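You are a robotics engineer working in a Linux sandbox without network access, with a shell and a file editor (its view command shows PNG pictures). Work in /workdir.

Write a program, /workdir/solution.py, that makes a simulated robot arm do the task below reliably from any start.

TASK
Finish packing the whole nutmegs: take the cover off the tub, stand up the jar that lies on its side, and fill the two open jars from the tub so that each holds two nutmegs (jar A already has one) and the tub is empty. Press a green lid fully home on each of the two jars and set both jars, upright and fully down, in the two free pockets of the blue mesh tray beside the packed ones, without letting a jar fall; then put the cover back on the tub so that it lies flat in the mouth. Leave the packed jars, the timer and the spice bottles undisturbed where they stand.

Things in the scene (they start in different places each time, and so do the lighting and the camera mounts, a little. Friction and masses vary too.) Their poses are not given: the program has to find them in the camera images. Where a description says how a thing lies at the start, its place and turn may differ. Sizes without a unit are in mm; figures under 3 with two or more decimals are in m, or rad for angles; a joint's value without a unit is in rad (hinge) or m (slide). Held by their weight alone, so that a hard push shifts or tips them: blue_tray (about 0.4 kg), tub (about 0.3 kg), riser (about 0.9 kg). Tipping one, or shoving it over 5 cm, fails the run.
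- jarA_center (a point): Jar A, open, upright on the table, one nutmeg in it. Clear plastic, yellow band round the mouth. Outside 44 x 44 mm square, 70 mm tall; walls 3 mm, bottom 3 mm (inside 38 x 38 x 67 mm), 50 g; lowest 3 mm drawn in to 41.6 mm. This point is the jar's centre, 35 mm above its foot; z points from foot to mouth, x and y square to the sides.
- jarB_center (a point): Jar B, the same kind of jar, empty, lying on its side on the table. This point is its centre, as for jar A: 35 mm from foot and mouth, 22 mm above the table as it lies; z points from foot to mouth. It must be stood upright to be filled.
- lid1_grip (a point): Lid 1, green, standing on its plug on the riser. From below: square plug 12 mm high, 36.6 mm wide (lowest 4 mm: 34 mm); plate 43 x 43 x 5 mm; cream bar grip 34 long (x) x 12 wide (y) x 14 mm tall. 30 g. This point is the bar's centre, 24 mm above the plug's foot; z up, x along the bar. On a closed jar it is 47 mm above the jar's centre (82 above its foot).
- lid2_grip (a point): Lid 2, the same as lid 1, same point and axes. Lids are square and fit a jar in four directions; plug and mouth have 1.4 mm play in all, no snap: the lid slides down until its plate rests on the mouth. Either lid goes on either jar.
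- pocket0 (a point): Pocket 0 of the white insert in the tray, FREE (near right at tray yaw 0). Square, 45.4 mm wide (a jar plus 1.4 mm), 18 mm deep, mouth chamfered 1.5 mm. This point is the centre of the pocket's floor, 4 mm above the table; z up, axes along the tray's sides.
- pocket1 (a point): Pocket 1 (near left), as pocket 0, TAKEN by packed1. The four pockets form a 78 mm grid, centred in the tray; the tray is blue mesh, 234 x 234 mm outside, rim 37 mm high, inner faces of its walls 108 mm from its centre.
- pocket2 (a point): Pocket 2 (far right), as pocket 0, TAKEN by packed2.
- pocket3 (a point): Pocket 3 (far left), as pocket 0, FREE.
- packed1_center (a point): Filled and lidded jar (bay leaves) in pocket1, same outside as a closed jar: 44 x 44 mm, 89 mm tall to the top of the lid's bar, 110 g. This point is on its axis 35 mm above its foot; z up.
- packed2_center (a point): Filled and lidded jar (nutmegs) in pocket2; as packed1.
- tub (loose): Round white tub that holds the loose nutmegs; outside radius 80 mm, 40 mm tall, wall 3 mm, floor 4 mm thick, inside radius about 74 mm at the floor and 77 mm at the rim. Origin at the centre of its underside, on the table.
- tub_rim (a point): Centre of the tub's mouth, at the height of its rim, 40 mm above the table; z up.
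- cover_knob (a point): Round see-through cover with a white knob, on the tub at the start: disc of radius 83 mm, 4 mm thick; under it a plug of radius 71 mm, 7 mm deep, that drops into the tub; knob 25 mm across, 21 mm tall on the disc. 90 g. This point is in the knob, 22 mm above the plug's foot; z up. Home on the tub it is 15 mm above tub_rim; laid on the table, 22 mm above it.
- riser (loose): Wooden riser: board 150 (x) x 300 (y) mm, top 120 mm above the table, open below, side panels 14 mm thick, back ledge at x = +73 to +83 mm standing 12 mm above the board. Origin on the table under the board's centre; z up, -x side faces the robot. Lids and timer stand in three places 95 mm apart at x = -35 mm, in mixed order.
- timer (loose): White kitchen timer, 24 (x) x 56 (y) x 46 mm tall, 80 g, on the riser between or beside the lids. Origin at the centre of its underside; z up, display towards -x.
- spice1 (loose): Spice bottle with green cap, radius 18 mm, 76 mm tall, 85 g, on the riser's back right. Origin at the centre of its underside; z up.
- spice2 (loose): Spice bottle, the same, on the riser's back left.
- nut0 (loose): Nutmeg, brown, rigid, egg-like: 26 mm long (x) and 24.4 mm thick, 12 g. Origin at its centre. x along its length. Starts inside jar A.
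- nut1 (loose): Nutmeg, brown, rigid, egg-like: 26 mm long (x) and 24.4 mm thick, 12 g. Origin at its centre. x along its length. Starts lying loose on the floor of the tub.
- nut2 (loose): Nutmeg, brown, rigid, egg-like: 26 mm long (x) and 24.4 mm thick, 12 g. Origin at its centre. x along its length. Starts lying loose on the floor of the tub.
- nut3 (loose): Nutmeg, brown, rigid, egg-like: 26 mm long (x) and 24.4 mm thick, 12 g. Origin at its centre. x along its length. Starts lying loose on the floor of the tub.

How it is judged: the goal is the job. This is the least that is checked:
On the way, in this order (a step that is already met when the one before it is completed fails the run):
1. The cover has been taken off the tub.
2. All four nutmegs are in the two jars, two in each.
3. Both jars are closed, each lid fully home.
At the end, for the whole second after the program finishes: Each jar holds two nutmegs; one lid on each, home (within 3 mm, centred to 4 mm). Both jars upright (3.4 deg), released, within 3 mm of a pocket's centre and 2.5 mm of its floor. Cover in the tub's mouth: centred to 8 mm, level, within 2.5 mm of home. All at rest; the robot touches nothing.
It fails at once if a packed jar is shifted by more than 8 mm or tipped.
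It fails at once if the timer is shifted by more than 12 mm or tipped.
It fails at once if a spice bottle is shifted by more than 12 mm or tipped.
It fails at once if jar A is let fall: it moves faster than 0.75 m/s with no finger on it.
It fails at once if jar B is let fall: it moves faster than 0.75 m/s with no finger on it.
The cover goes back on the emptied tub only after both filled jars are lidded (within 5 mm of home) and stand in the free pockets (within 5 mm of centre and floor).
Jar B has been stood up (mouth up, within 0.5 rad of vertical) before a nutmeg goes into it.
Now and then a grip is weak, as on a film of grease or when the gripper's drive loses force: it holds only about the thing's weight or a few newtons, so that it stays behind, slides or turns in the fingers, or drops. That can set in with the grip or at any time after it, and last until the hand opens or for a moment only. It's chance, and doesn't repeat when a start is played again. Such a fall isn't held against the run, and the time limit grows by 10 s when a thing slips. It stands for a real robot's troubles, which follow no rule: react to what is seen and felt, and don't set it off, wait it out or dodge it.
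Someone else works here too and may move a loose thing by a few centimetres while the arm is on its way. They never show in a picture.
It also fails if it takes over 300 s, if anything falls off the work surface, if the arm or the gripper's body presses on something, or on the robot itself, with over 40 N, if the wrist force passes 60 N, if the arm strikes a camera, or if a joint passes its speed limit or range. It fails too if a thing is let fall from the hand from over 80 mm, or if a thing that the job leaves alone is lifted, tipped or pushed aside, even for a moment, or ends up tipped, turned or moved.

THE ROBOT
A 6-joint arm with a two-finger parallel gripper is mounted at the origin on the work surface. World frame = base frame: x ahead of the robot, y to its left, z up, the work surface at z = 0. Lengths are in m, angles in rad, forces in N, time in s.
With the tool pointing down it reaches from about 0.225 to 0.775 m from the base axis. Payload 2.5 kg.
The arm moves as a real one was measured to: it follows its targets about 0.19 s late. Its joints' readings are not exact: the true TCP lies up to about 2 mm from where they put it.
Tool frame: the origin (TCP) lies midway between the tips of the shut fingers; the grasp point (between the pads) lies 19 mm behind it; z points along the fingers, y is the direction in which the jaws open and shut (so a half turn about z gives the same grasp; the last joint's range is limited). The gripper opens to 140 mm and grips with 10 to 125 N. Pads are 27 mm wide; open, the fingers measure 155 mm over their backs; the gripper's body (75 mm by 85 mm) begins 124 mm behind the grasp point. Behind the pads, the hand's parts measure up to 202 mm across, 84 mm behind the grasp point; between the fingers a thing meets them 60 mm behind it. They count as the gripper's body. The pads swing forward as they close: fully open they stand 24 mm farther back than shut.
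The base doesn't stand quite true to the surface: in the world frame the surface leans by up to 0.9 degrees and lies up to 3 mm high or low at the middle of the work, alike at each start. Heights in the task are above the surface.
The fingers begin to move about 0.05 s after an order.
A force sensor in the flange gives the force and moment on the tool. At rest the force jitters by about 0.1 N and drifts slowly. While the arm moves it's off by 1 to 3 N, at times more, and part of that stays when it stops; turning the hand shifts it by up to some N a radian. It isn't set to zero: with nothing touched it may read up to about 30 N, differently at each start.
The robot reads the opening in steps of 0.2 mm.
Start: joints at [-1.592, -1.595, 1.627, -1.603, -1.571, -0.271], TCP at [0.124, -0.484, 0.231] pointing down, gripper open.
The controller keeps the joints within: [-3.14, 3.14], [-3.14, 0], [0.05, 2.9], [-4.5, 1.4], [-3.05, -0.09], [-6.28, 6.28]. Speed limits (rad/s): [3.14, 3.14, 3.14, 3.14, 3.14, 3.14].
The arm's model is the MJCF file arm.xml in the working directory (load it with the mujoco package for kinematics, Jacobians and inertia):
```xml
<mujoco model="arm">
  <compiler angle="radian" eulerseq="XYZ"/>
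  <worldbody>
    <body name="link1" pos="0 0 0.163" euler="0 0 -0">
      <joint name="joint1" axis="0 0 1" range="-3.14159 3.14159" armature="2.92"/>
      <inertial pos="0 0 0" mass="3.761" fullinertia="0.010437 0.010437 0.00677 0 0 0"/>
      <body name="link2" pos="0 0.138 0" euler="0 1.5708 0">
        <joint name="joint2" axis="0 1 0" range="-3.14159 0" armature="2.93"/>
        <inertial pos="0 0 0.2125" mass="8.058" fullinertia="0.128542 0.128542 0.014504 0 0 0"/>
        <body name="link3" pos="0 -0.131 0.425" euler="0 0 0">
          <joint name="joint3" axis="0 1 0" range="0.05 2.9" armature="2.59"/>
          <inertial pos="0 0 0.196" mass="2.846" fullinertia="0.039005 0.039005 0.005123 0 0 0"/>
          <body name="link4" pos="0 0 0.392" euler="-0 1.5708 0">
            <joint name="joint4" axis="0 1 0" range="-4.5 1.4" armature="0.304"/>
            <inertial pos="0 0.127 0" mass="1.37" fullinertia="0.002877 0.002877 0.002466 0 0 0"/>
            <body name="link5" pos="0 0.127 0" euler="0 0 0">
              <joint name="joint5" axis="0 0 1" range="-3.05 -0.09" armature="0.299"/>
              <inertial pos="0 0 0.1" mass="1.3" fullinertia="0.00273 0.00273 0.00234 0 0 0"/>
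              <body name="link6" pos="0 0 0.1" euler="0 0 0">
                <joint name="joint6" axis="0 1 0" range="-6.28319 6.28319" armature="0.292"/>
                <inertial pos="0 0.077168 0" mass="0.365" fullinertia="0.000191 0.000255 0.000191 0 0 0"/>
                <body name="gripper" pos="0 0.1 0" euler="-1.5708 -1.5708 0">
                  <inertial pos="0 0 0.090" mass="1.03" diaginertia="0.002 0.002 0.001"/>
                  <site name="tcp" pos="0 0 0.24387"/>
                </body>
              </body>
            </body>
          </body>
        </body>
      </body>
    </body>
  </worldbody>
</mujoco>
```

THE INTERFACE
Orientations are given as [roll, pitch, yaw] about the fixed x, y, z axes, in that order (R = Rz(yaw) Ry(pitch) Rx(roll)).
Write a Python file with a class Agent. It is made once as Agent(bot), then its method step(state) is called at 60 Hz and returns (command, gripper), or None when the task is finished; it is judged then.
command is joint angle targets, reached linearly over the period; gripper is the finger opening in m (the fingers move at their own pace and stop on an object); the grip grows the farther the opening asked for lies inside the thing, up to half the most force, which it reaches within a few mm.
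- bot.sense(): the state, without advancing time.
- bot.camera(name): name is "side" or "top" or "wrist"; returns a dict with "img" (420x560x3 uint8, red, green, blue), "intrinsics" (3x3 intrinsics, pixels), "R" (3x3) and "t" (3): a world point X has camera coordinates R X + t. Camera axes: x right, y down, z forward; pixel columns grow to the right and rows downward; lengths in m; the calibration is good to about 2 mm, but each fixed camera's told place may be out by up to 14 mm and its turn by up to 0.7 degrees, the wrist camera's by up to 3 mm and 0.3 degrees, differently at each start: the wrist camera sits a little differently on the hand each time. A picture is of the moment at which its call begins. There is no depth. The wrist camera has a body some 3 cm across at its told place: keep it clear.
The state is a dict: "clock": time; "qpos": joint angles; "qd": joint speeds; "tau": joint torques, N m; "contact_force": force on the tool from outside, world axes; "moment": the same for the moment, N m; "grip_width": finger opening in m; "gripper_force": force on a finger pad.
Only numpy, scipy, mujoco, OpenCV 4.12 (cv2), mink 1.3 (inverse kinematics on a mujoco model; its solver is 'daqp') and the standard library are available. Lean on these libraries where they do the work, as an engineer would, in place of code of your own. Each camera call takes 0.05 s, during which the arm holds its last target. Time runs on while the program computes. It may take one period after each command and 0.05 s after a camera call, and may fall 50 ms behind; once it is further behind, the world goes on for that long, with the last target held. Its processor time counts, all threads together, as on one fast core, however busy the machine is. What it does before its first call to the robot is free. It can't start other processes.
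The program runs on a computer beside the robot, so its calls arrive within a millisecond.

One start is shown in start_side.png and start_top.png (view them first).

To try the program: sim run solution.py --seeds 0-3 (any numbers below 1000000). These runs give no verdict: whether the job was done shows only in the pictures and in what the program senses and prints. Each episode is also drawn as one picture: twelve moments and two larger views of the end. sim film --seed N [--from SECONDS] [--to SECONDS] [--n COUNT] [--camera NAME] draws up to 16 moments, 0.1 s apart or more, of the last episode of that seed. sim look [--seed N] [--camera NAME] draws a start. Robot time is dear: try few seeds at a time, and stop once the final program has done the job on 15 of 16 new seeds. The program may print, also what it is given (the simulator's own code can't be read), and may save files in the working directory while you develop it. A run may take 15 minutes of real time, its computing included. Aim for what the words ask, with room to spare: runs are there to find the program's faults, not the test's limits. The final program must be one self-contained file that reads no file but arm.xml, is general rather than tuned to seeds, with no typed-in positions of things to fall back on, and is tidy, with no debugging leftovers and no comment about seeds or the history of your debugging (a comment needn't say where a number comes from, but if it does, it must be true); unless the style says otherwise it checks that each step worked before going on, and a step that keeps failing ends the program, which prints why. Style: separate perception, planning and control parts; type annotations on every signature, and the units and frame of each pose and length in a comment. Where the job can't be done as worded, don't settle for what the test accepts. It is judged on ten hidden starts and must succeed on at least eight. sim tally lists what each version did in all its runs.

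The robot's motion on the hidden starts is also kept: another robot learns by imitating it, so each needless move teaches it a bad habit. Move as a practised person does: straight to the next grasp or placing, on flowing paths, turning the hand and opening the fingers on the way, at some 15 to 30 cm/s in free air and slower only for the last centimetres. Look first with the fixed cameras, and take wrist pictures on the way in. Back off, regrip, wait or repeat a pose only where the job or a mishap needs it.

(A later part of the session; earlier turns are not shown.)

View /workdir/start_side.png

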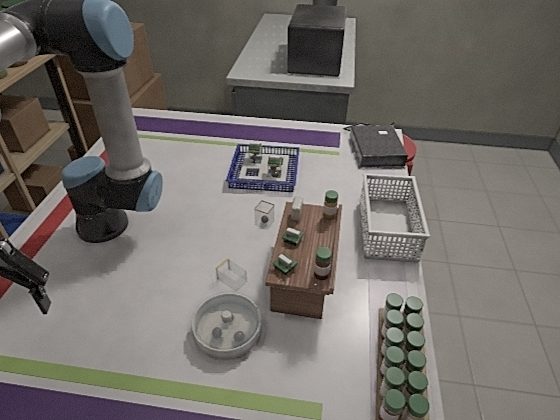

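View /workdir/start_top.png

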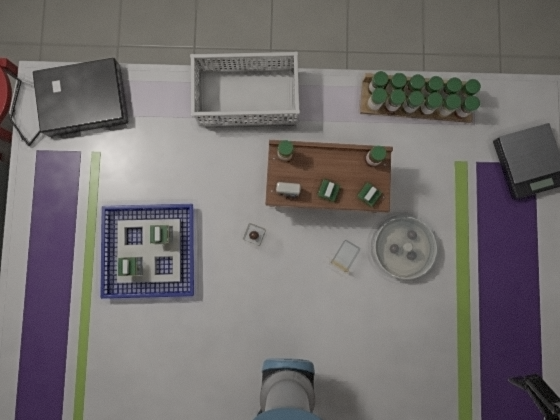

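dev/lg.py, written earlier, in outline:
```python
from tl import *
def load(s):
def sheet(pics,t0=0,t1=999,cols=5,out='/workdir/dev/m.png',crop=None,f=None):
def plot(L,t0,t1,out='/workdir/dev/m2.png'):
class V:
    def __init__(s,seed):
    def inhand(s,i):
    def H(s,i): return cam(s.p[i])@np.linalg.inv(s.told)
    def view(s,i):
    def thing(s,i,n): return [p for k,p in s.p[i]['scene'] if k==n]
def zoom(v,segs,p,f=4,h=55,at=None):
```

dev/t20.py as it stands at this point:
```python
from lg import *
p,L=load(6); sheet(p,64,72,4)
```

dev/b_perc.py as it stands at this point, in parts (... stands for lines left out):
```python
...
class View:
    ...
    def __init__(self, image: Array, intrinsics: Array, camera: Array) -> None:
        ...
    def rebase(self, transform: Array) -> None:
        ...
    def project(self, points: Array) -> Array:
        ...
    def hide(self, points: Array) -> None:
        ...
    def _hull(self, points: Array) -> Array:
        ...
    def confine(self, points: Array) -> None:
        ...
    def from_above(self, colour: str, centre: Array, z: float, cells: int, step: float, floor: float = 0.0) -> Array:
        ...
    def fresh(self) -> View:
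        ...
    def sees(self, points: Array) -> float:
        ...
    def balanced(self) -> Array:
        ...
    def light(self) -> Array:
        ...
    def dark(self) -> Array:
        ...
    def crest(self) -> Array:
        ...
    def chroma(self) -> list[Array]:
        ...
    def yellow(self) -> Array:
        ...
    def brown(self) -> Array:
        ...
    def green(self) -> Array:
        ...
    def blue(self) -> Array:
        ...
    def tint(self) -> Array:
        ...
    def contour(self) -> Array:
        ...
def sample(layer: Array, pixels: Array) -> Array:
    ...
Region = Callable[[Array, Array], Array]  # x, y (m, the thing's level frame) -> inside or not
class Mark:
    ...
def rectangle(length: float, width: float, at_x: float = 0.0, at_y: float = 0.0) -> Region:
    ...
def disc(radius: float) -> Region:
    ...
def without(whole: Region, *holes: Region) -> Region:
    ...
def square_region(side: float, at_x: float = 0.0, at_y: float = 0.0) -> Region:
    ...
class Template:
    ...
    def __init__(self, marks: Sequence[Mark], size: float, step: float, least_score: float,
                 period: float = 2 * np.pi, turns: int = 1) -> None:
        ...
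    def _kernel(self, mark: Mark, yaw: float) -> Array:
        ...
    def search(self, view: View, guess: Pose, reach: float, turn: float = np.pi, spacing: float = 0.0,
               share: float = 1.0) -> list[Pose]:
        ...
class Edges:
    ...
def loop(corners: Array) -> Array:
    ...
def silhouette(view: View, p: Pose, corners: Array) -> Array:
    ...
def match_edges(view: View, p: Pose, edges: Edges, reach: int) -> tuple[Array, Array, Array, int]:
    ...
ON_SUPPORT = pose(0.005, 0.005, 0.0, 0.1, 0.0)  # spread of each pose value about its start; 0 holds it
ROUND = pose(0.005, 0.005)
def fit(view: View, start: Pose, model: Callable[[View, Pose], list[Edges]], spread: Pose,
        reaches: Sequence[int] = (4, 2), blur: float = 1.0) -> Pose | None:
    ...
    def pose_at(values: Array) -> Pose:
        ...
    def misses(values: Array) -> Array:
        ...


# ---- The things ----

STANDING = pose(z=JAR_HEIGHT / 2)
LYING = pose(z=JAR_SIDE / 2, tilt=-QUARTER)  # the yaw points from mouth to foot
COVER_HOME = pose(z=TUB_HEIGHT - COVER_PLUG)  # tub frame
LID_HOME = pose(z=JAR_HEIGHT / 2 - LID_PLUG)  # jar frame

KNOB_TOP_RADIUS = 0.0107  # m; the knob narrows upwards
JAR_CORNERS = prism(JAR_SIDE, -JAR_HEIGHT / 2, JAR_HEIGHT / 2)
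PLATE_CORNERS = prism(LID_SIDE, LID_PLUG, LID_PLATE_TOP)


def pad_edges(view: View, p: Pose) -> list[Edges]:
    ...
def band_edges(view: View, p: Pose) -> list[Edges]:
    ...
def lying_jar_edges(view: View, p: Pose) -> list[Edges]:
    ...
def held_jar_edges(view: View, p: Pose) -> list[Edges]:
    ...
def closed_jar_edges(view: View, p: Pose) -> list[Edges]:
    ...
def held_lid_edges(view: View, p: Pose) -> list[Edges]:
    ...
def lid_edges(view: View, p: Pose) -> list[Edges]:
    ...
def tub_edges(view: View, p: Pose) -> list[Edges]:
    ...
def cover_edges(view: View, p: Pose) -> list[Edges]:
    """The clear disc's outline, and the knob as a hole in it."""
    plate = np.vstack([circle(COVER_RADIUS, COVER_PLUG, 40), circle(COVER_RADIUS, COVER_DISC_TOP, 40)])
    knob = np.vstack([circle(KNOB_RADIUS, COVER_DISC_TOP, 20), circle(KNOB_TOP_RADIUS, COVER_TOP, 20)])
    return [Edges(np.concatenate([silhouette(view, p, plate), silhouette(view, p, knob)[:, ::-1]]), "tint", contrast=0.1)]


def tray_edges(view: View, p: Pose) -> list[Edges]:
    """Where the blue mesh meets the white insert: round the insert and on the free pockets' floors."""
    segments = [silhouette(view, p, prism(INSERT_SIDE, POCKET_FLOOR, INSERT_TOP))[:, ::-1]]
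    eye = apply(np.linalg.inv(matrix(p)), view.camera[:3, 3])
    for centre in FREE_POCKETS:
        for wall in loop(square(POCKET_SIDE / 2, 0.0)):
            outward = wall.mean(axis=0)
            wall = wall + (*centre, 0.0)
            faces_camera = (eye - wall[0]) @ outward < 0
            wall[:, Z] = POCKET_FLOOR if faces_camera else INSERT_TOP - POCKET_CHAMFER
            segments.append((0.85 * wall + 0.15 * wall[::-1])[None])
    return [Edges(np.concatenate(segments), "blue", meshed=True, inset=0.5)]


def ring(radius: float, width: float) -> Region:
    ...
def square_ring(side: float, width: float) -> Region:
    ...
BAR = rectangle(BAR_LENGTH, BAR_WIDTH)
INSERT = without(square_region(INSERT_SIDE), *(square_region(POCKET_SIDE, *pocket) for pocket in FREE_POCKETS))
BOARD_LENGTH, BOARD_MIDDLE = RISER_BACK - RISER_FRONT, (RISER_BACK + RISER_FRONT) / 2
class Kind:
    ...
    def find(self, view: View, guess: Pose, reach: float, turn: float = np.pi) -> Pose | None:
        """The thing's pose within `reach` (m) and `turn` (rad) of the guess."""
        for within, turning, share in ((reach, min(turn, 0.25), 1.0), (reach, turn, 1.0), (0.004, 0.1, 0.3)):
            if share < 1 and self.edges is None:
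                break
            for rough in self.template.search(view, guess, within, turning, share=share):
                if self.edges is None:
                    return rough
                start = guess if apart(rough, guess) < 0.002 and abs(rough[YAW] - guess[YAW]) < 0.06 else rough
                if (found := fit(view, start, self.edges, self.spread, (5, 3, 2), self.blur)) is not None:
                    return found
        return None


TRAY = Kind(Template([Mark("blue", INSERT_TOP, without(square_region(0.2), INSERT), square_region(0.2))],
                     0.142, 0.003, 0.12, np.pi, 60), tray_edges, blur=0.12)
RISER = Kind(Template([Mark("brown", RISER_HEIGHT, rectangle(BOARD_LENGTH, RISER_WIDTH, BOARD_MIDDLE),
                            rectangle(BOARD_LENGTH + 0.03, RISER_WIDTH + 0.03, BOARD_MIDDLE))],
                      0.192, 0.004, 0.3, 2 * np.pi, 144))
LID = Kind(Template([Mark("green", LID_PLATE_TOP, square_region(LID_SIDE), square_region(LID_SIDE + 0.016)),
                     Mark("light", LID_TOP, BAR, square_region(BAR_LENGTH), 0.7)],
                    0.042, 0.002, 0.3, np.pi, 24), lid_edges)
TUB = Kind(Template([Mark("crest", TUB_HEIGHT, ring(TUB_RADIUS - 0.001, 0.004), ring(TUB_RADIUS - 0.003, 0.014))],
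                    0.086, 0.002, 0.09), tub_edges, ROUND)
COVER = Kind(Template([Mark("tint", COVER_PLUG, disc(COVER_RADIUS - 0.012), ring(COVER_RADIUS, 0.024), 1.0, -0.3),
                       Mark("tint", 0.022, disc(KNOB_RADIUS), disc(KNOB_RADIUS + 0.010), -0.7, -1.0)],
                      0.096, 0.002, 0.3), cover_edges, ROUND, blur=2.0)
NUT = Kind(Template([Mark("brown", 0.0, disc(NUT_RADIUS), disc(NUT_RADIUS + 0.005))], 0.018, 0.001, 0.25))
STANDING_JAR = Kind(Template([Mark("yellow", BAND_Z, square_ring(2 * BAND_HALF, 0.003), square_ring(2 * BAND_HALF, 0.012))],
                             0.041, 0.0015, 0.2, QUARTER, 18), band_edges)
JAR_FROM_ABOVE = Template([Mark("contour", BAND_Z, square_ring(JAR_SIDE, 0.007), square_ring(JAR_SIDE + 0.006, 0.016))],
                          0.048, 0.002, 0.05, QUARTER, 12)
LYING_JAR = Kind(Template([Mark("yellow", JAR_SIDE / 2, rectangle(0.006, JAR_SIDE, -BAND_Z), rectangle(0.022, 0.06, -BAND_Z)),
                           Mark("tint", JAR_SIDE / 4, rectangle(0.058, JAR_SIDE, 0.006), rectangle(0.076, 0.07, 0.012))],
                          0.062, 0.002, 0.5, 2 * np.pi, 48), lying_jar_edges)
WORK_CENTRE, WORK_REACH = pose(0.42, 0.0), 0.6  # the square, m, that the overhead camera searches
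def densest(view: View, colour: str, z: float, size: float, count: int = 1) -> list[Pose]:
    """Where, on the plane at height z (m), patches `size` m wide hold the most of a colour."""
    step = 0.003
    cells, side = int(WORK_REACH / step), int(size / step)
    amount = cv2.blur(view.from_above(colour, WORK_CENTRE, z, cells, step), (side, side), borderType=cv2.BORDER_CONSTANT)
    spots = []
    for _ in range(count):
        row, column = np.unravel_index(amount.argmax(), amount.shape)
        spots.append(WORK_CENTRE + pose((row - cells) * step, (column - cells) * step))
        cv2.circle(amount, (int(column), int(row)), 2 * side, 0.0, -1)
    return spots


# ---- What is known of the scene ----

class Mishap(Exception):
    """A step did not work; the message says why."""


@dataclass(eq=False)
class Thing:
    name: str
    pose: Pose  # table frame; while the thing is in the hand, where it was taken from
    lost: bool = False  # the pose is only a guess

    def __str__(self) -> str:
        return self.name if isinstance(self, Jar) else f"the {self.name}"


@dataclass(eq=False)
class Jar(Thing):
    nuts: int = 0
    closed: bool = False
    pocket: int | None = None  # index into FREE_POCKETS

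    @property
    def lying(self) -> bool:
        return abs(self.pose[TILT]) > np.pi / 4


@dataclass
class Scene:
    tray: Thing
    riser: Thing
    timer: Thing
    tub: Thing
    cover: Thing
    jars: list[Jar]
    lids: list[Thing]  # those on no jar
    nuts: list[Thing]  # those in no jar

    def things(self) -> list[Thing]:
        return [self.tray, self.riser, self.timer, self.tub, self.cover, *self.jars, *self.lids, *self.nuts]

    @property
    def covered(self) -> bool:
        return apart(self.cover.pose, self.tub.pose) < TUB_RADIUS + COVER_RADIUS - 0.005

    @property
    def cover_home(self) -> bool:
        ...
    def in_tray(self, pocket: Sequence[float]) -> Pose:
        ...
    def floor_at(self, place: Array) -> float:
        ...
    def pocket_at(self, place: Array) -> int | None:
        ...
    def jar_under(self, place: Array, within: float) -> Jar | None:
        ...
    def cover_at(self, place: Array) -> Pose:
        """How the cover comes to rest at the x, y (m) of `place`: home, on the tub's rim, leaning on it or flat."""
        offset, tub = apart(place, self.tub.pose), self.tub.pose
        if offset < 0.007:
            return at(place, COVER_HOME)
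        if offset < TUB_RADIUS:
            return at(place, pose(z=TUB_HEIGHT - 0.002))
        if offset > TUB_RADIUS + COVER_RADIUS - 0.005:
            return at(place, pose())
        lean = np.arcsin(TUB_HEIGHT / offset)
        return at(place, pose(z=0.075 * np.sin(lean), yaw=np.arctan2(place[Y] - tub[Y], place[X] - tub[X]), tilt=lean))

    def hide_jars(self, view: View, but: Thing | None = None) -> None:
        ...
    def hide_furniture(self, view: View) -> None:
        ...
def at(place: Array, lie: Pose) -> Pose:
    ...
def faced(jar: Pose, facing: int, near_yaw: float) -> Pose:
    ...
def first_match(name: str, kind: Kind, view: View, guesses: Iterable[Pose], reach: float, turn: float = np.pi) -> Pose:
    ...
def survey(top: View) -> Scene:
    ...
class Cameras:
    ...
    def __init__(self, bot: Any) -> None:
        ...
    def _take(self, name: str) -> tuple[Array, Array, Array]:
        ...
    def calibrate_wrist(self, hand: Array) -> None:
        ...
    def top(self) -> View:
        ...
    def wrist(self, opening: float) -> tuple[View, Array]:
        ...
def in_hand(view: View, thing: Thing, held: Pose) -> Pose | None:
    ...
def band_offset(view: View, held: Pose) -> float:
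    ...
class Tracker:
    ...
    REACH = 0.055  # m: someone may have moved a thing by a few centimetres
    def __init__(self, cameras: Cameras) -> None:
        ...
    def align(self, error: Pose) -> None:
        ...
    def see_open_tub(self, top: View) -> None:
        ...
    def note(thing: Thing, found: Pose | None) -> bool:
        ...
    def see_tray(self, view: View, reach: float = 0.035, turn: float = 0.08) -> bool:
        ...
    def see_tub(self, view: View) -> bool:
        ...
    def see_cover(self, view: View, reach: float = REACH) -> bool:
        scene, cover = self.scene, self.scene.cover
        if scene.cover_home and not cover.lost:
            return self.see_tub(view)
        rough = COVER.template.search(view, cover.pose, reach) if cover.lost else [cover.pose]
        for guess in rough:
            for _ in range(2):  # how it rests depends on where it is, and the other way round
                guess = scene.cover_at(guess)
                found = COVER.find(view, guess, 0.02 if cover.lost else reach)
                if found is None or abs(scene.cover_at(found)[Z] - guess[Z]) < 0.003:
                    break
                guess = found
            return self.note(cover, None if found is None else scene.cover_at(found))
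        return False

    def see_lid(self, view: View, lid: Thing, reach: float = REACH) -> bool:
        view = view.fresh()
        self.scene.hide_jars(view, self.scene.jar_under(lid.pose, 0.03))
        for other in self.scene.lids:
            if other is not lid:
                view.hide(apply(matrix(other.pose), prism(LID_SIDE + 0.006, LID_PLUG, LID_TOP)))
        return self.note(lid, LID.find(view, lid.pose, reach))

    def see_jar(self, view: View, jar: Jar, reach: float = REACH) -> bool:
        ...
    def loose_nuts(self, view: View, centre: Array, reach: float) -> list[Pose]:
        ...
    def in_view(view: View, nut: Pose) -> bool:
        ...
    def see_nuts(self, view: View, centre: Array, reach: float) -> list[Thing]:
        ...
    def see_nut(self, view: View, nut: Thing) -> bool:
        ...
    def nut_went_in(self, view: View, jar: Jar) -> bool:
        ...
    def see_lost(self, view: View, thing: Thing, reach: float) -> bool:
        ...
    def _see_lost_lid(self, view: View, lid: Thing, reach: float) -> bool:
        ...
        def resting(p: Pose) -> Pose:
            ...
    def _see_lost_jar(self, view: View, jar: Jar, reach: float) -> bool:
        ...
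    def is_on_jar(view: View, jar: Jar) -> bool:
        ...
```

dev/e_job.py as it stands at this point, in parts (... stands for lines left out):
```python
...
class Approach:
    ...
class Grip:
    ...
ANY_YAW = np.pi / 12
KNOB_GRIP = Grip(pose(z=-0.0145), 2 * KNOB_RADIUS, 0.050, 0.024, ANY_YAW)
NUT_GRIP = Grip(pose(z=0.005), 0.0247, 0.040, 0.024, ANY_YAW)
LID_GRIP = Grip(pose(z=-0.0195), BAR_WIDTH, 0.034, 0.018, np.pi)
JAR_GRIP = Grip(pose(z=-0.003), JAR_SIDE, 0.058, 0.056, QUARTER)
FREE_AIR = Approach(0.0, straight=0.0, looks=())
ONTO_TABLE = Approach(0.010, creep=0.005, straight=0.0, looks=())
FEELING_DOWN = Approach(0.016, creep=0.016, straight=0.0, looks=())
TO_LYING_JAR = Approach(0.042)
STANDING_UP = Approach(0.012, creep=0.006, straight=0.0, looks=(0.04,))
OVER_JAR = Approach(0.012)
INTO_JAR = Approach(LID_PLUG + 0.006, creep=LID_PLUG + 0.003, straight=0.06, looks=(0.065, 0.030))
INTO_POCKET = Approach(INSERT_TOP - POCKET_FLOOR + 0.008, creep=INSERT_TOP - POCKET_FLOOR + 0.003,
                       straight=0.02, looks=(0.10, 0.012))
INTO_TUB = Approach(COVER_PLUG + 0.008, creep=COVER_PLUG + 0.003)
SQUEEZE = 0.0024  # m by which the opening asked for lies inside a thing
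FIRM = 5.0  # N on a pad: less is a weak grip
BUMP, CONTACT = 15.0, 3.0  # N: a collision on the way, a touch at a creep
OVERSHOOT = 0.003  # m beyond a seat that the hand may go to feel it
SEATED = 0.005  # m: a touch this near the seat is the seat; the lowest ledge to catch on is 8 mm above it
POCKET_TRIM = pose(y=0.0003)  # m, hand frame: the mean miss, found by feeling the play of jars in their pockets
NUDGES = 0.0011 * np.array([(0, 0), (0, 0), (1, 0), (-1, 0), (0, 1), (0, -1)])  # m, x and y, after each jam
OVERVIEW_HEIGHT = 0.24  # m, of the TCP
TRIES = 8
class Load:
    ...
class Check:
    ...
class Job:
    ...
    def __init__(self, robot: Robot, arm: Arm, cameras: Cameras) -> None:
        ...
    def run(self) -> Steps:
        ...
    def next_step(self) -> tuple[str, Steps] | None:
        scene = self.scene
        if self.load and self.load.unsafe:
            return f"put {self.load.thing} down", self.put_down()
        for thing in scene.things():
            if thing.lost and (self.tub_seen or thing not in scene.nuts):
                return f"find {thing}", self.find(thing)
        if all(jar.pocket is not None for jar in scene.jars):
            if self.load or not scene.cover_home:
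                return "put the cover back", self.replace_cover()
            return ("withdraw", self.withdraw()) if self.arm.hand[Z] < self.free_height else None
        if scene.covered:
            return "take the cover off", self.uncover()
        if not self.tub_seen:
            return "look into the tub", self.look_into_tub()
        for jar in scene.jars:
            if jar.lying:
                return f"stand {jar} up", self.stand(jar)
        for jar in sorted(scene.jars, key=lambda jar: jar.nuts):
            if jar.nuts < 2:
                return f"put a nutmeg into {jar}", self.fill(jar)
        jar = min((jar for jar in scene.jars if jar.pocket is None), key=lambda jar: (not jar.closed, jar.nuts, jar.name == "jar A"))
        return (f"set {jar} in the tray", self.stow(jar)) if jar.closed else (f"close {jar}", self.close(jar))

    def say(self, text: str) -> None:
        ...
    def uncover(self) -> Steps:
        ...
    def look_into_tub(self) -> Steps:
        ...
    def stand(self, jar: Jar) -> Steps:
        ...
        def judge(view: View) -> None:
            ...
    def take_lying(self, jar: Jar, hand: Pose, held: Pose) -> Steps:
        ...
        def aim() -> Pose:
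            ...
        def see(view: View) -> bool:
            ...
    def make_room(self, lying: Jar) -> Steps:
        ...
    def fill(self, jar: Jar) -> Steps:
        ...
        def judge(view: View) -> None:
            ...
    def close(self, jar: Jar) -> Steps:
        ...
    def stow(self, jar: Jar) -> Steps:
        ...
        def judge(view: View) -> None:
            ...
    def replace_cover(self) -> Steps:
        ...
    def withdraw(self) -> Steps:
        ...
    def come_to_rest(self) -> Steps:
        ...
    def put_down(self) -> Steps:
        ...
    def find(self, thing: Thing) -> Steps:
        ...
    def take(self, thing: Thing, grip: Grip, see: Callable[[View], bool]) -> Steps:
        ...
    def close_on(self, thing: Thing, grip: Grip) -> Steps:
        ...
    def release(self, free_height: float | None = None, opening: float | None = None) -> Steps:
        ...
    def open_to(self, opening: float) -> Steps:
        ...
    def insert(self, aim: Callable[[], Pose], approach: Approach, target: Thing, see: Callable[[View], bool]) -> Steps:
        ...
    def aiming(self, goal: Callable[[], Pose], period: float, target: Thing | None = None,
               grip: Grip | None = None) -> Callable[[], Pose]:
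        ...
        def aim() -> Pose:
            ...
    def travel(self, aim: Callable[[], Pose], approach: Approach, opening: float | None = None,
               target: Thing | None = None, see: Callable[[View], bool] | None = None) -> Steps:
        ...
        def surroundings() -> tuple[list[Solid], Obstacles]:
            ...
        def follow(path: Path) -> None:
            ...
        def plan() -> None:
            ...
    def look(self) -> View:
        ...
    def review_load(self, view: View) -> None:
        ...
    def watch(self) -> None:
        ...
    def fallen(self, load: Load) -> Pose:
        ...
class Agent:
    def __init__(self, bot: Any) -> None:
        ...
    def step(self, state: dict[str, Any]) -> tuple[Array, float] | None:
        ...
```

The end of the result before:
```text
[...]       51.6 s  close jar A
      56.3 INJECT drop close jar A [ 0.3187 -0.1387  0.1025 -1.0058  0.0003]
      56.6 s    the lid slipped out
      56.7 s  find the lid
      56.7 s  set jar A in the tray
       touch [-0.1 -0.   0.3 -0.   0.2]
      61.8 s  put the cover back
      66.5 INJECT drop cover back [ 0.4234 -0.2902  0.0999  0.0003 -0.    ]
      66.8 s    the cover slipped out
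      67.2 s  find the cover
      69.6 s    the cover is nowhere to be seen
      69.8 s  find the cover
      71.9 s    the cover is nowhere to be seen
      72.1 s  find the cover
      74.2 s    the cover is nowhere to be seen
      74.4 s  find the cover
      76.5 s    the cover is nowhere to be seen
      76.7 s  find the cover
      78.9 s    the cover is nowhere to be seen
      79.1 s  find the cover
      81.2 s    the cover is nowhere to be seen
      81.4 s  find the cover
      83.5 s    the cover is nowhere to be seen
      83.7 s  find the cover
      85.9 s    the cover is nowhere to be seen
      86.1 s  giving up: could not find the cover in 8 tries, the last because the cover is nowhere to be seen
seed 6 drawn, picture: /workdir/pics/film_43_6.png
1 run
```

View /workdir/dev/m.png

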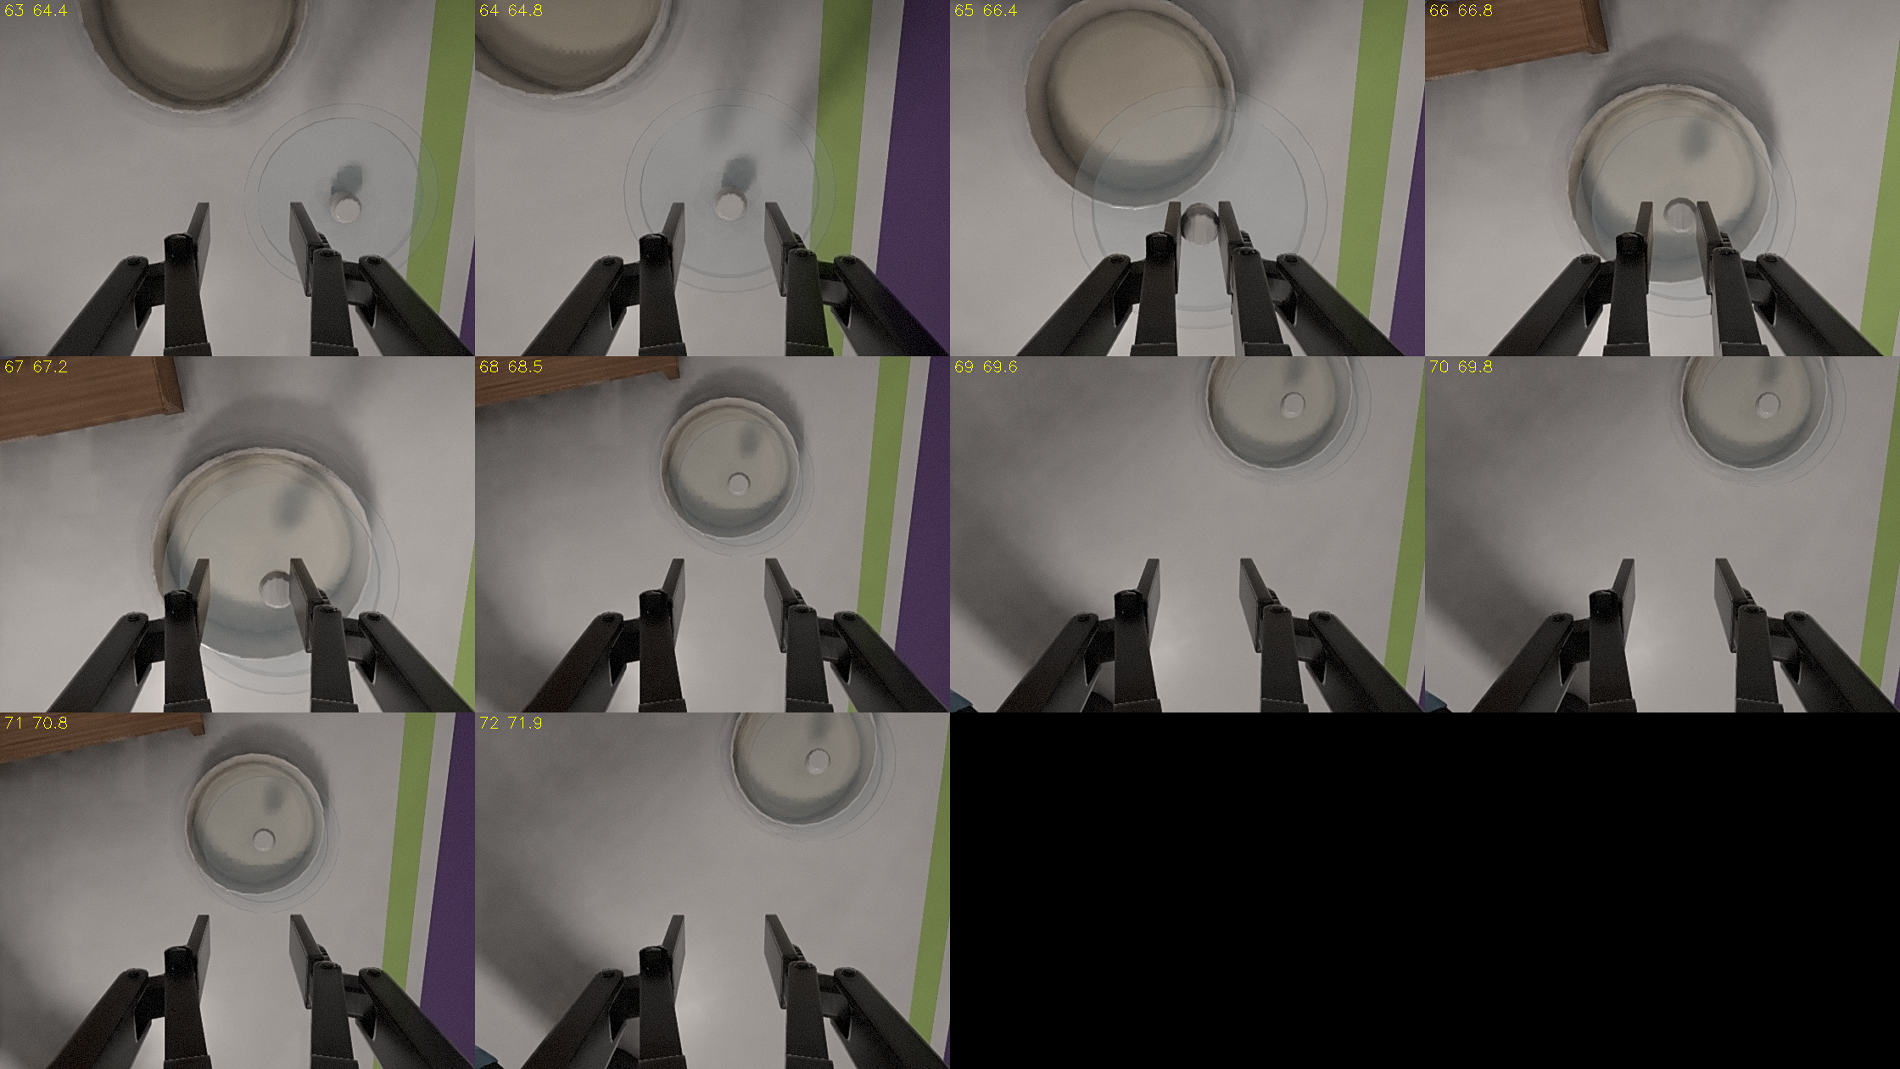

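```bash
cd /workdir/dev; cat > t20.py <<'E'
from lg import *
a=V(6); ims=[]
for i in (67,68,69,2):
    v=a.view(i); c=a.thing(i,'cover')[0]; print(c, a.thing(i,'tub'))
    v.trough=cv2.morphologyEx(cv2.GaussianBlur(np.log(v.light+.1),(3,3),.7),cv2.MORPH_BLACKHAT,np.ones((5,5)))/.08
    for n in ('light','tint','contour','trough'):
        ims.append(cv2.cvtColor((v.from_above(n,c,.06 if n in('light','contour') else .048,110,.001)*255).astype(np.uint8),cv2.COLOR_GRAY2RGB))
mont(ims,'m.png',4,1.7)
E
python t20.py; sed -n 150,175p b_perc.py
```

View /workdir/dev/m.png

```text
[ 0.4619 -0.2599  0.033   0.      0.    ] [array([ 0.462 , -0.2601,  0.    ,  0.    ,  0.    ])]
[ 0.4619 -0.2599  0.033   0.      0.    ] [array([ 0.462 , -0.2601,  0.    ,  0.    ,  0.    ])]
[ 0.4619 -0.2599  0.033   0.      0.    ] [array([ 0.462 , -0.2601,  0.    ,  0.    ,  0.    ])]
[ 0.46  -0.264  0.033  0.    -0.   ] [array([ 0.46 , -0.264,  0.   ,  0.   ,  0.   ])]
def square_region(side: float, at_x: float = 0.0, at_y: float = 0.0) -> Region:
    return rectangle(side, side, at_x, at_y)


class Template:
    """A thing's marks, drawn `step` m to a cell out to `size` m from its origin, at `turns` yaws
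    over the `period` (rad) after which it looks the same."""

    def __init__(self, marks: Sequence[Mark], size: float, step: float, least_score: float,
                 period: float = 2 * np.pi, turns: int = 1) -> None:
        self.marks, self.step, self.least_score, self.period = marks, step, least_score, period
        self.cells = int(np.ceil(size / step))
        self.yaws = np.arange(turns) * period / turns
        self.kernels = [[self._kernel(mark, yaw) for mark in marks] for yaw in self.yaws]

    def _kernel(self, mark: Mark, yaw: float) -> Array:
        fine, side = 3, 2 * self.cells + 1
        axis = (np.arange(side * fine) - (side * fine - 1) / 2) * self.step / fine
        rows, columns = np.meshgrid(axis, axis, indexing="ij")
        x, y = np.cos(yaw) * rows + np.sin(yaw) * columns, np.cos(yaw) * columns - np.sin(yaw) * rows
        inside, around = mark.inside(x, y), without(mark.around, mark.inside)(x, y)
        weights = mark.weight * (inside / inside.sum() - around / around.sum())
        return weights.reshape(side, fine, side, fine).sum(axis=(1, 3)).astype(np.float32)

    def search(self, view: View, guess: Pose, reach: float, turn: float = np.pi, spacing: float = 0.0,
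               share: float = 1.0) -> list[Pose]:
```

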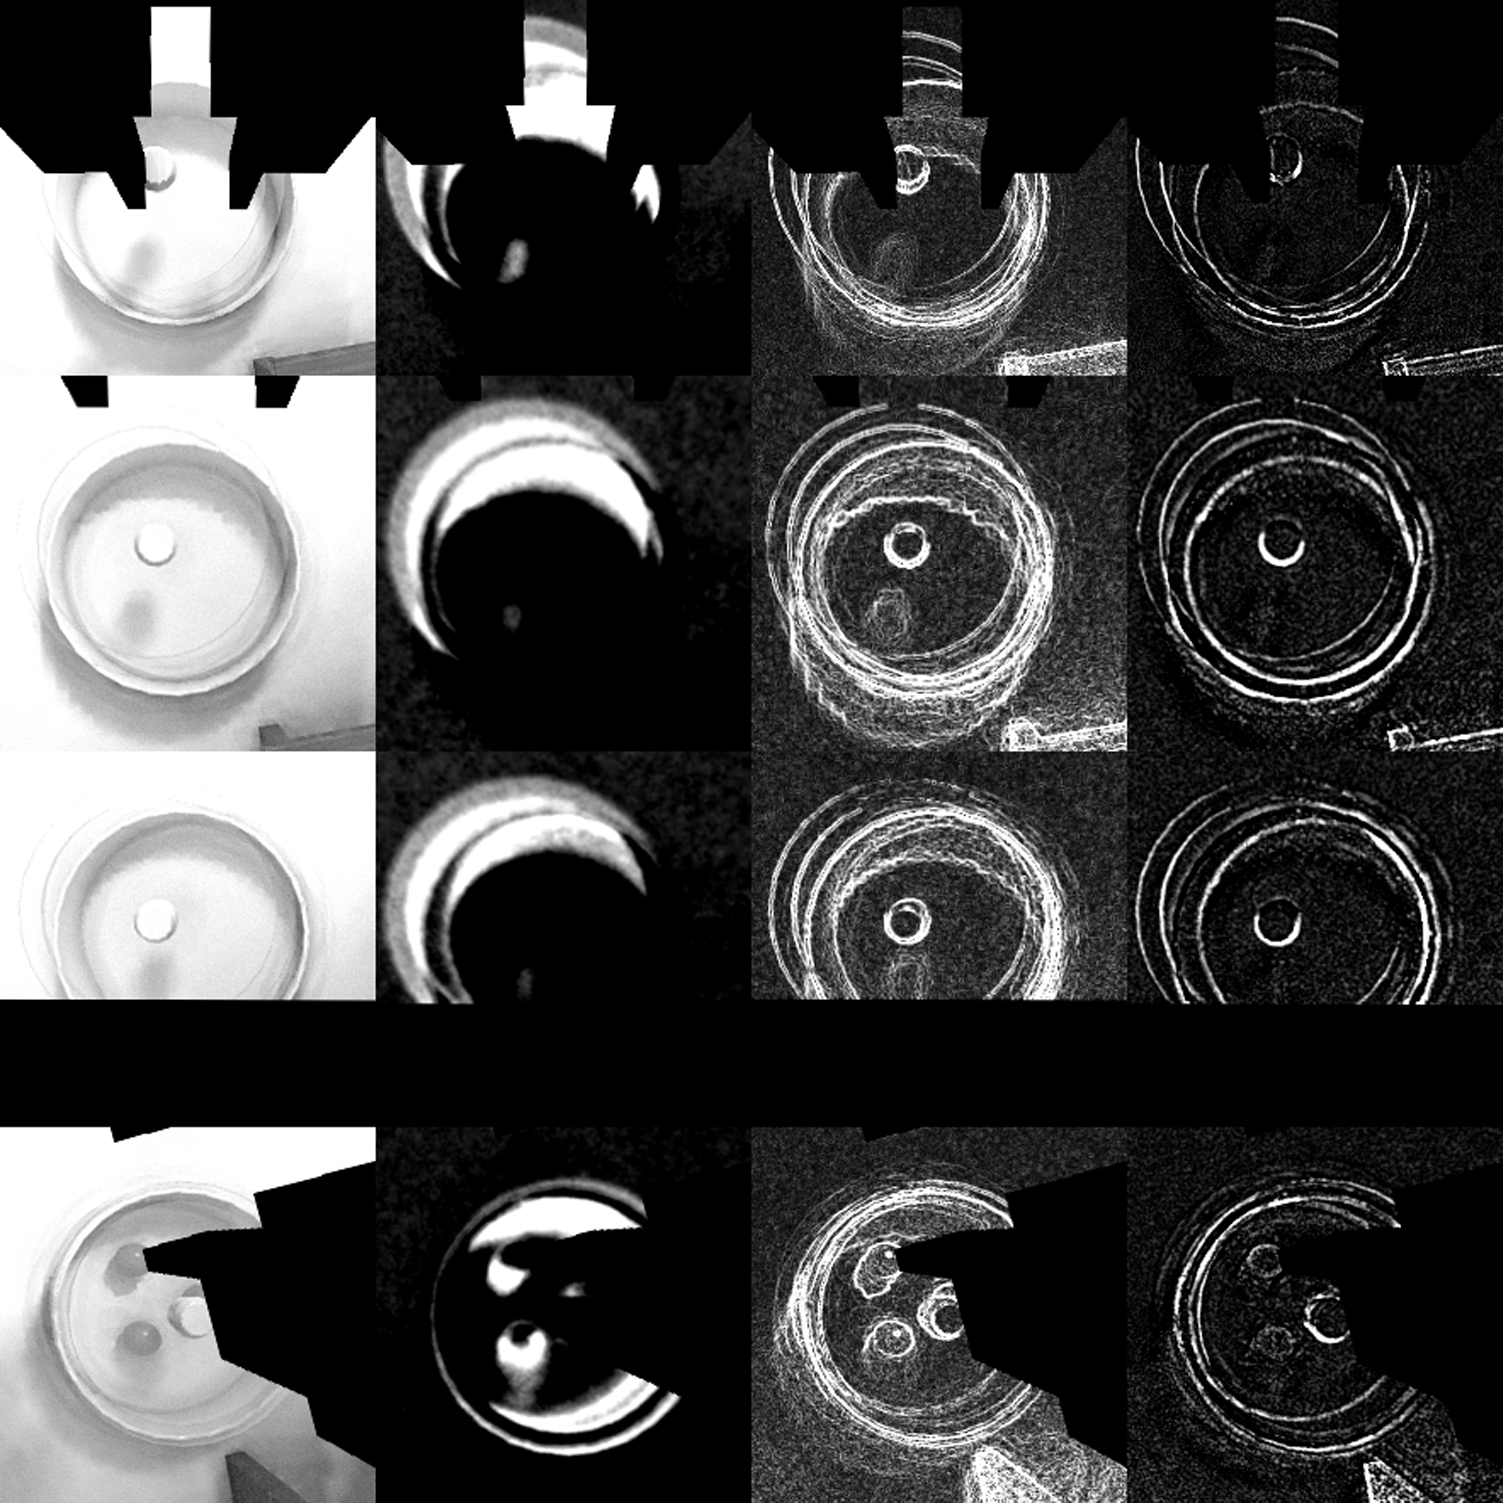

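```bash
cd /workdir/dev; python - <<'E'
s=open('b_perc.py').read()
s=s.replace('''def tray_edges(''','''def knob_edges(view: View, p: Pose) -> list[Edges]:
    """The knob's top, which is lighter than its sides."""
    return [Edges(loop(circle(KNOB_TOP_RADIUS, COVER_TOP, 24)), "light", contrast=0.03)]


def tray_edges(''',1)
s=s.replace('''NUT = Kind(''','''KNOB = Kind(Template([Mark("contour", COVER_TOP, ring(KNOB_TOP_RADIUS + 0.001, 0.004), disc(KNOB_RADIUS + 0.009)),
                      Mark("light", COVER_TOP, disc(KNOB_TOP_RADIUS), disc(KNOB_RADIUS + 0.004), 2.0)],
                     0.022, 0.001, 0.3), knob_edges, ROUND)
NUT = Kind(''',1)
open('b_perc.py','w').write(s)
E
cat > t20.py <<'E'
from lg import *
a=V(6); ims=[]
for i in list(range(1,12))+list(range(62,73)):
    if a.p[i]['name']!='wrist': continue
    v=a.view(i); t=scene_of(a,i); c=a.thing(i,'cover')[0]
    if i>65: c=t.scene.cover_at(c+pose(-.01))
    r=KNOB.template.search(v,c,.1,spacing=.02); KNOB.template.search(v,c,.1)
    f=KNOB.find(v,c,.1)
    print(i,c,KNOB.template.last,len(r),f,fit.last[1:])
    if f is not None: ims.append(zoom(v,knob_edges(v,f)[0].segments,f,at=apply(matrix(f),np.array([0,0,.03]))))
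mont(ims,'m.png',6,.7)
E
python t20.py
```

View /workdir/dev/m.png

```text
2 [ 0.46  -0.264  0.033  0.    -0.   ] 0.8879211 13 [ 0.4597 -0.2602  0.033   0.     -0.    ] (np.float64(0.54), np.int64(11), 16, np.float64(0.6825343654552125))
3 [ 0.4614 -0.2606  0.033   0.      0.    ] 0.58342123 17 [ 0.462  -0.2593  0.033   0.      0.    ] (np.float64(-0.91), np.int64(22), 24, np.float64(0.35944973914748896))
4 [ 0.3175 -0.3695  0.      0.      0.    ] 0.4599321 17 None (np.float64(-0.91), np.int64(22), 24, np.float64(0.35944973914748896))
5 [ 0.3175 -0.3695  0.      0.      0.    ] 0.64782906 6 [ 0.3391 -0.3545  0.      0.      0.    ] (np.float64(-0.26), np.int64(23), 24, np.float64(0.2654069600649501))
6 [ 0.3448 -0.3534  0.02   -2.4692  0.2699] 0.21568455 15 [ 0.3438 -0.352   0.02   -2.4692  0.2699] (np.float64(-0.52), np.int64(19), 24, np.float64(0.4119421136662823))
7 [ 0.3442 -0.3532  0.0199 -2.4727  0.2692] 0.766438 21 None (np.float64(-0.52), np.int64(19), 24, np.float64(0.4119421136662823))
9 [ 0.3022 -0.38    0.      0.      0.    ] 0.34379953 1 None (np.float64(-0.52), np.int64(19), 24, np.float64(0.4119421136662823))
10 [ 0.3022 -0.38    0.      0.      0.    ] 0.34379953 0 None (np.float64(-0.52), np.int64(19), 24, np.float64(0.4119421136662823))
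11 [ 0.3022 -0.38    0.      0.      0.    ] 0.34379953 0 None (np.float64(-0.52), np.int64(19), 24, np.float64(0.4119421136662823))
62 [ 0.3022 -0.38    0.      0.      0.    ] 0.34379953 0 None (np.float64(-0.52), np.int64(19), 24, np.float64(0.4119421136662823))
63 [ 0.3022 -0.38    0.      0.      0.    ] 0.51541674 22 [ 0.3062 -0.3758  0.      0.      0.    ] (np.float64(-1.25), np.int64(22), 24, np.float64(0.302425368980191))
64 [ 0.3059 -0.3764  0.      0.      0.    ] 0.4928458 21 [ 0.3056 -0.376   0.      0.      0.    ] (np.float64(-0.96), np.int64(21), 24, np.float64(0.3303510086330331))
65 [ 0.3055 -0.3765  0.      0.      0.    ] 0.9719165 20 [ 0.3647 -0.3147  0.      0.      0.    ] (np.float64(1.01), np.int64(10), 20, np.float64(0.7487827861024273))
66 [ 0.2955 -0.3765  0.      0.      0.    ] 0.8686382 7 None (np.float64(1.01), np.int64(10), 20, np.float64(0.7487827861024273))
67 [ 0.4519 -0.2599  0.038   0.      0.    ] 0.22717789 18 None (np.float64(-0.1), np.int64(8), 24, np.float64(1.0314022925943362))
68 [ 0.4519 -0.2599  0.038   0.      0.    ] 0.6440198 9 [ 0.4509 -0.2779  0.038   0.      0.    ] (np.float64(-0.14), np.int64(24), 24, np.float64(0.35463476672511407))
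69 [ 0.4519 -0.2599  0.038   0.      0.    ] 0.6585489 9 [ 0.4495 -0.2763  0.038   0.      0.    ] (np.float64(0.51), np.int64(19), 24, np.float64(0.5135414237787801))
70 [ 0.4519 -0.2599  0.038   0.      0.    ] 0.65508014 9 [ 0.4496 -0.2763  0.038   0.      0.    ] (np.float64(0.38), np.int64(20), 24, np.float64(0.42314467720273397))
71 [ 0.4519 -0.2599  0.038   0.      0.    ] 0.65079534 9 [ 0.451  -0.2778  0.038   0.      0.    ] (np.float64(-0.14), np.int64(23), 24, np.float64(0.28463356722097377))
72 [ 0.4519 -0.2599  0.038   0.      0.    ] 0.6643832 9 [ 0.4495 -0.2763  0.038   0.      0.    ] (np.float64(0.49), np.int64(19), 24, np.float64(0.4607553005860642))
```

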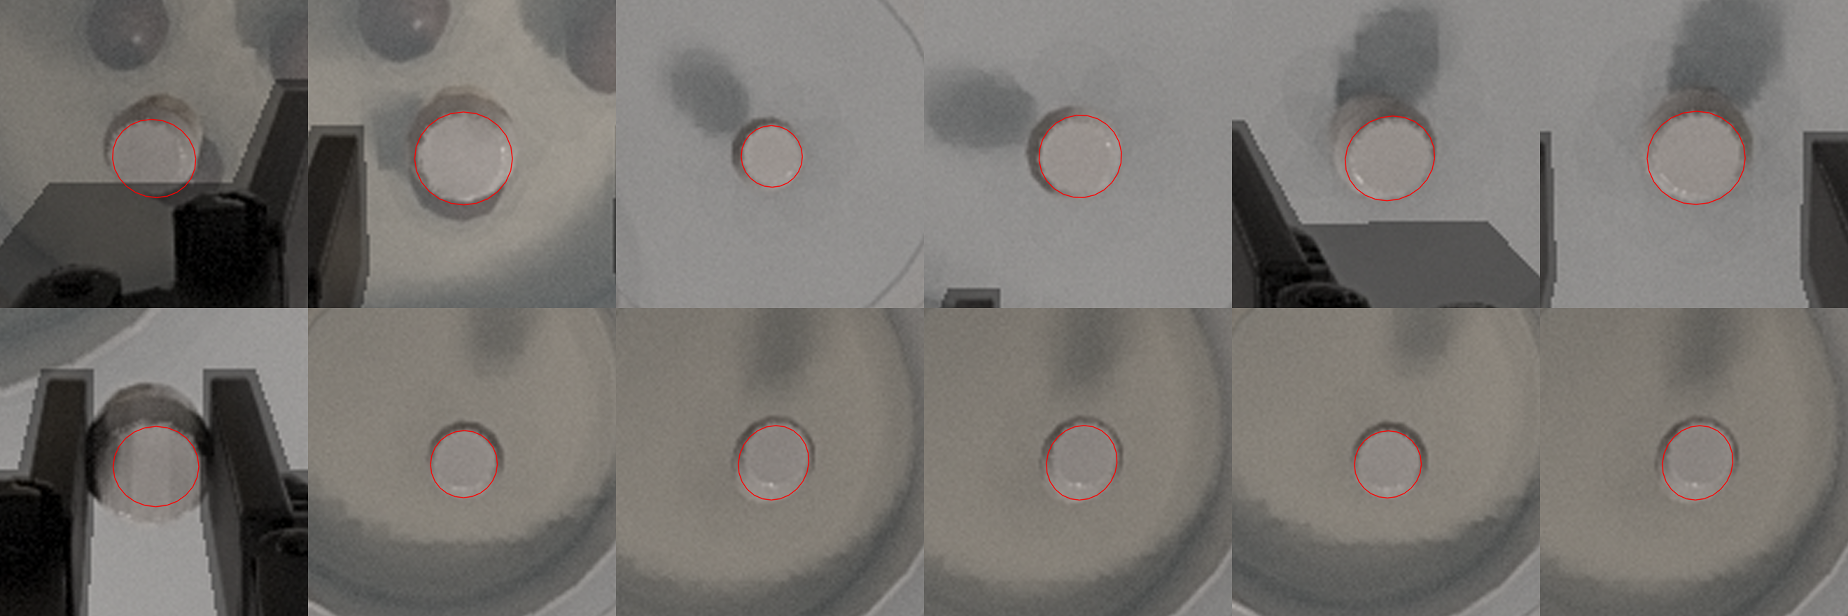

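```bash
cd /workdir/dev; python - <<'E'
s=open('b_perc.py').read()
s=s.replace('''Mark("light", COVER_TOP, disc(KNOB_TOP_RADIUS), disc(KNOB_RADIUS + 0.004), 2.0)],
                     0.022, 0.001, 0.3)''','''Mark("dark", COVER_TOP, disc(KNOB_TOP_RADIUS), disc(KNOB_RADIUS + 0.004), -2.0, -0.3)],
                     0.022, 0.001, 0.38)''')
a=s.index('        rough = COVER.template.search(view, cover.pose, reach) if'); b=s.index('    def see_lid(')
s=s[:a]+'''        guesses = [cover.pose]
        if cover.lost:
            guesses = [*COVER.template.search(view, cover.pose, reach),
                       *KNOB.template.search(view, at(scene.tub.pose, COVER_ASKEW), TUB_RADIUS + 0.02, spacing=0.02)[:4]]
        for found in guesses:
            for within in (0.015 if cover.lost else reach, 0.015):  # how it rests depends on where it is
                guess = scene.cover_at(found)
                found = None if apart(guess, scene.tub.pose) < TUB_RADIUS else COVER.find(view, guess, within)
                if found is None and scene.on_tub(guess):  # the tub's own colour drowns the tint
                    found = KNOB.find(view, guess, min(within, 0.025))
                if found is None or abs(scene.cover_at(found)[Z] - guess[Z]) < 0.003:
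                    break
            if found is not None:
                return self.note(cover, scene.cover_at(found))
        return False

'''+s[b:]
s=s.replace('''    @property
    def covered(self) -> bool:
        return apart(self.cover.pose, self.tub.pose) < TUB_RADIUS + COVER_RADIUS - 0.005
''','''    def on_tub(self, cover: Pose) -> bool:
        """Whether a cover at this pose lies on the tub, if only by its edge."""
        return apart(cover, self.tub.pose) < TUB_RADIUS + COVER_RADIUS - 0.005
''')
s=s.replace("return at(place, pose(z=TUB_HEIGHT - 0.002))","return at(place, COVER_ASKEW)")
s=s.replace("        if offset > TUB_RADIUS + COVER_RADIUS - 0.005:\n","        if not self.on_tub(place):\n")
s=s.replace("LID_HOME = pose(","COVER_ASKEW = pose(z=TUB_HEIGHT - 0.002)  # with its plug on the rim\nLID_HOME = pose(",1)
open('b_perc.py','w').write(s)
s=open('e_job.py').read()
s=s.replace("if scene.covered:","if scene.on_tub(scene.cover.pose):")
open('e_job.py','w').write(s)
E
cat > t20.py <<'E'
from lg import *
a=V(6); ims=[]
for i in [2,3,4,5,6,63,64]+list(range(66,73)):
    v=a.view(i); t=scene_of(a,i); t.scene.cover.lost=True; t0=time.time()
    ok=t.see_cover(v,.1); print(i,ok,t.scene.cover.pose,time.time()-t0,[ (p[:2]) for p in KNOB.template.search(v, at(t.scene.tub.pose, COVER_ASKEW), .1, spacing=0.02)])
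# empty or nut-filled tub: no knob may be seen
for s in range(1,7):
  a=V(s); n=0;k=0
  for i,c in enumerate(a.p):
    if c['name']=='wrist' and 12<c['st']['clock']<45 and c['scene']:
        v=a.view(i); t=scene_of(a,i); k+=1
        for g in KNOB.template.search(v, at(t.scene.tub.pose, COVER_ASKEW), .1, spacing=0.02)[:4]:
            if KNOB.find(v,t.scene.cover_at(g),.015) is not None: n+=1; print('false',s,i,g-t.scene.tub.pose,fit.last[1:],c['load'])
  print(s,n,k)
E
python t20.py
```

```text
2 True [ 0.4597 -0.2602  0.033   0.      0.    ] 0.023250579833984375 [array([ 0.459, -0.264])]
3 True [ 0.462  -0.2593  0.033   0.      0.    ] 0.013894081115722656 [array([ 0.4624, -0.2626])]
4 False [ 0.3175 -0.3695  0.      0.      0.    ] 0.0707864761352539 [array([ 0.3992, -0.319 ]), array([ 0.4252, -0.315 ]), array([ 0.4192, -0.283 ])]
5 True [ 0.3448 -0.3534  0.02   -2.4692  0.2699] 0.015935659408569336 []
6 True [ 0.3445 -0.353   0.02   -2.4728  0.2698] 0.01659846305847168 [array([ 0.4012, -0.259 ])]
63 True [ 0.3059 -0.3764  0.      0.      0.    ] 0.015263795852661133 []
64 True [ 0.3055 -0.3765  0.      0.      0.    ] 0.015104055404663086 []
66 False [ 0.3055 -0.3765  0.      0.      0.    ] 0.013869762420654297 []
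67 False [ 0.4619 -0.2599  0.033   0.      0.    ] 0.008818864822387695 []
68 True [ 0.4509 -0.2779  0.038   0.      0.    ] 0.02276444435119629 [array([ 0.451 , -0.2781])]
69 True [ 0.4495 -0.2762  0.038   0.      0.    ] 0.02329540252685547 [array([ 0.45  , -0.2761])]
70 True [ 0.4496 -0.2763  0.038   0.      0.    ] 0.024822235107421875 [array([ 0.45  , -0.2761])]
71 True [ 0.451  -0.2778  0.038   0.      0.    ] 0.023186922073364258 [array([ 0.451 , -0.2781])]
72 True [ 0.4495 -0.2763  0.038   0.      0.    ] 0.02395033836364746 [array([ 0.45  , -0.2761])]
false 1 16 [-0.018 -0.026  0.038  0.     0.   ] (np.float64(0.68), np.int64(11), 21, np.float64(1.030042367695099)) None
false 1 17 [-0.016 -0.027  0.038  0.     0.   ] (np.float64(1.79), np.int64(13), 21, np.float64(0.6236538561332807)) None
1 2 33
2 0 33
false 3 9 [0.042 0.057 0.038 0.    0.   ] (np.float64(0.05), np.int64(11), 24, np.float64(0.8497169342248548)) None
false 3 15 [ 0.051 -0.024  0.038  0.     0.   ] (np.float64(-0.99), np.int64(9), 18, np.float64(0.8810355733696961)) None
3 2 24
false 4 16 [0.014 0.054 0.038 0.    0.   ] (np.float64(0.43), np.int64(9), 13, np.float64(0.8485887009768597)) ('nutmeg', array([-0.    ,  0.    ,  0.0052,  0.    ,  0.    ]))
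4 1 26
5 0 24
false 6 15 [-0.042  0.038  0.038  0.     0.   ] (np.float64(0.15), np.int64(13), 24, np.float64(0.6794383572164269)) None
false 6 19 [ 0.008 -0.011  0.038  0.     0.   ] (np.float64(2.04), np.int64(14), 24, np.float64(0.4178009981455242)) None
false 6 20 [-0.001  0.023  0.038  0.     0.   ] (np.float64(-1.54), np.int64(13), 24, np.float64(0.7195101994268303)) None
false 6 20 [ 0.007 -0.016  0.038  0.     0.   ] (np.float64(1.42), np.int64(12), 24, np.float64(0.7024773353289728)) None
false 6 22 [-0.016  0.022  0.038  0.     0.   ] (np.float64(-0.04), np.int64(11), 24, np.float64(0.2621076643379082)) None
6 5 33
```

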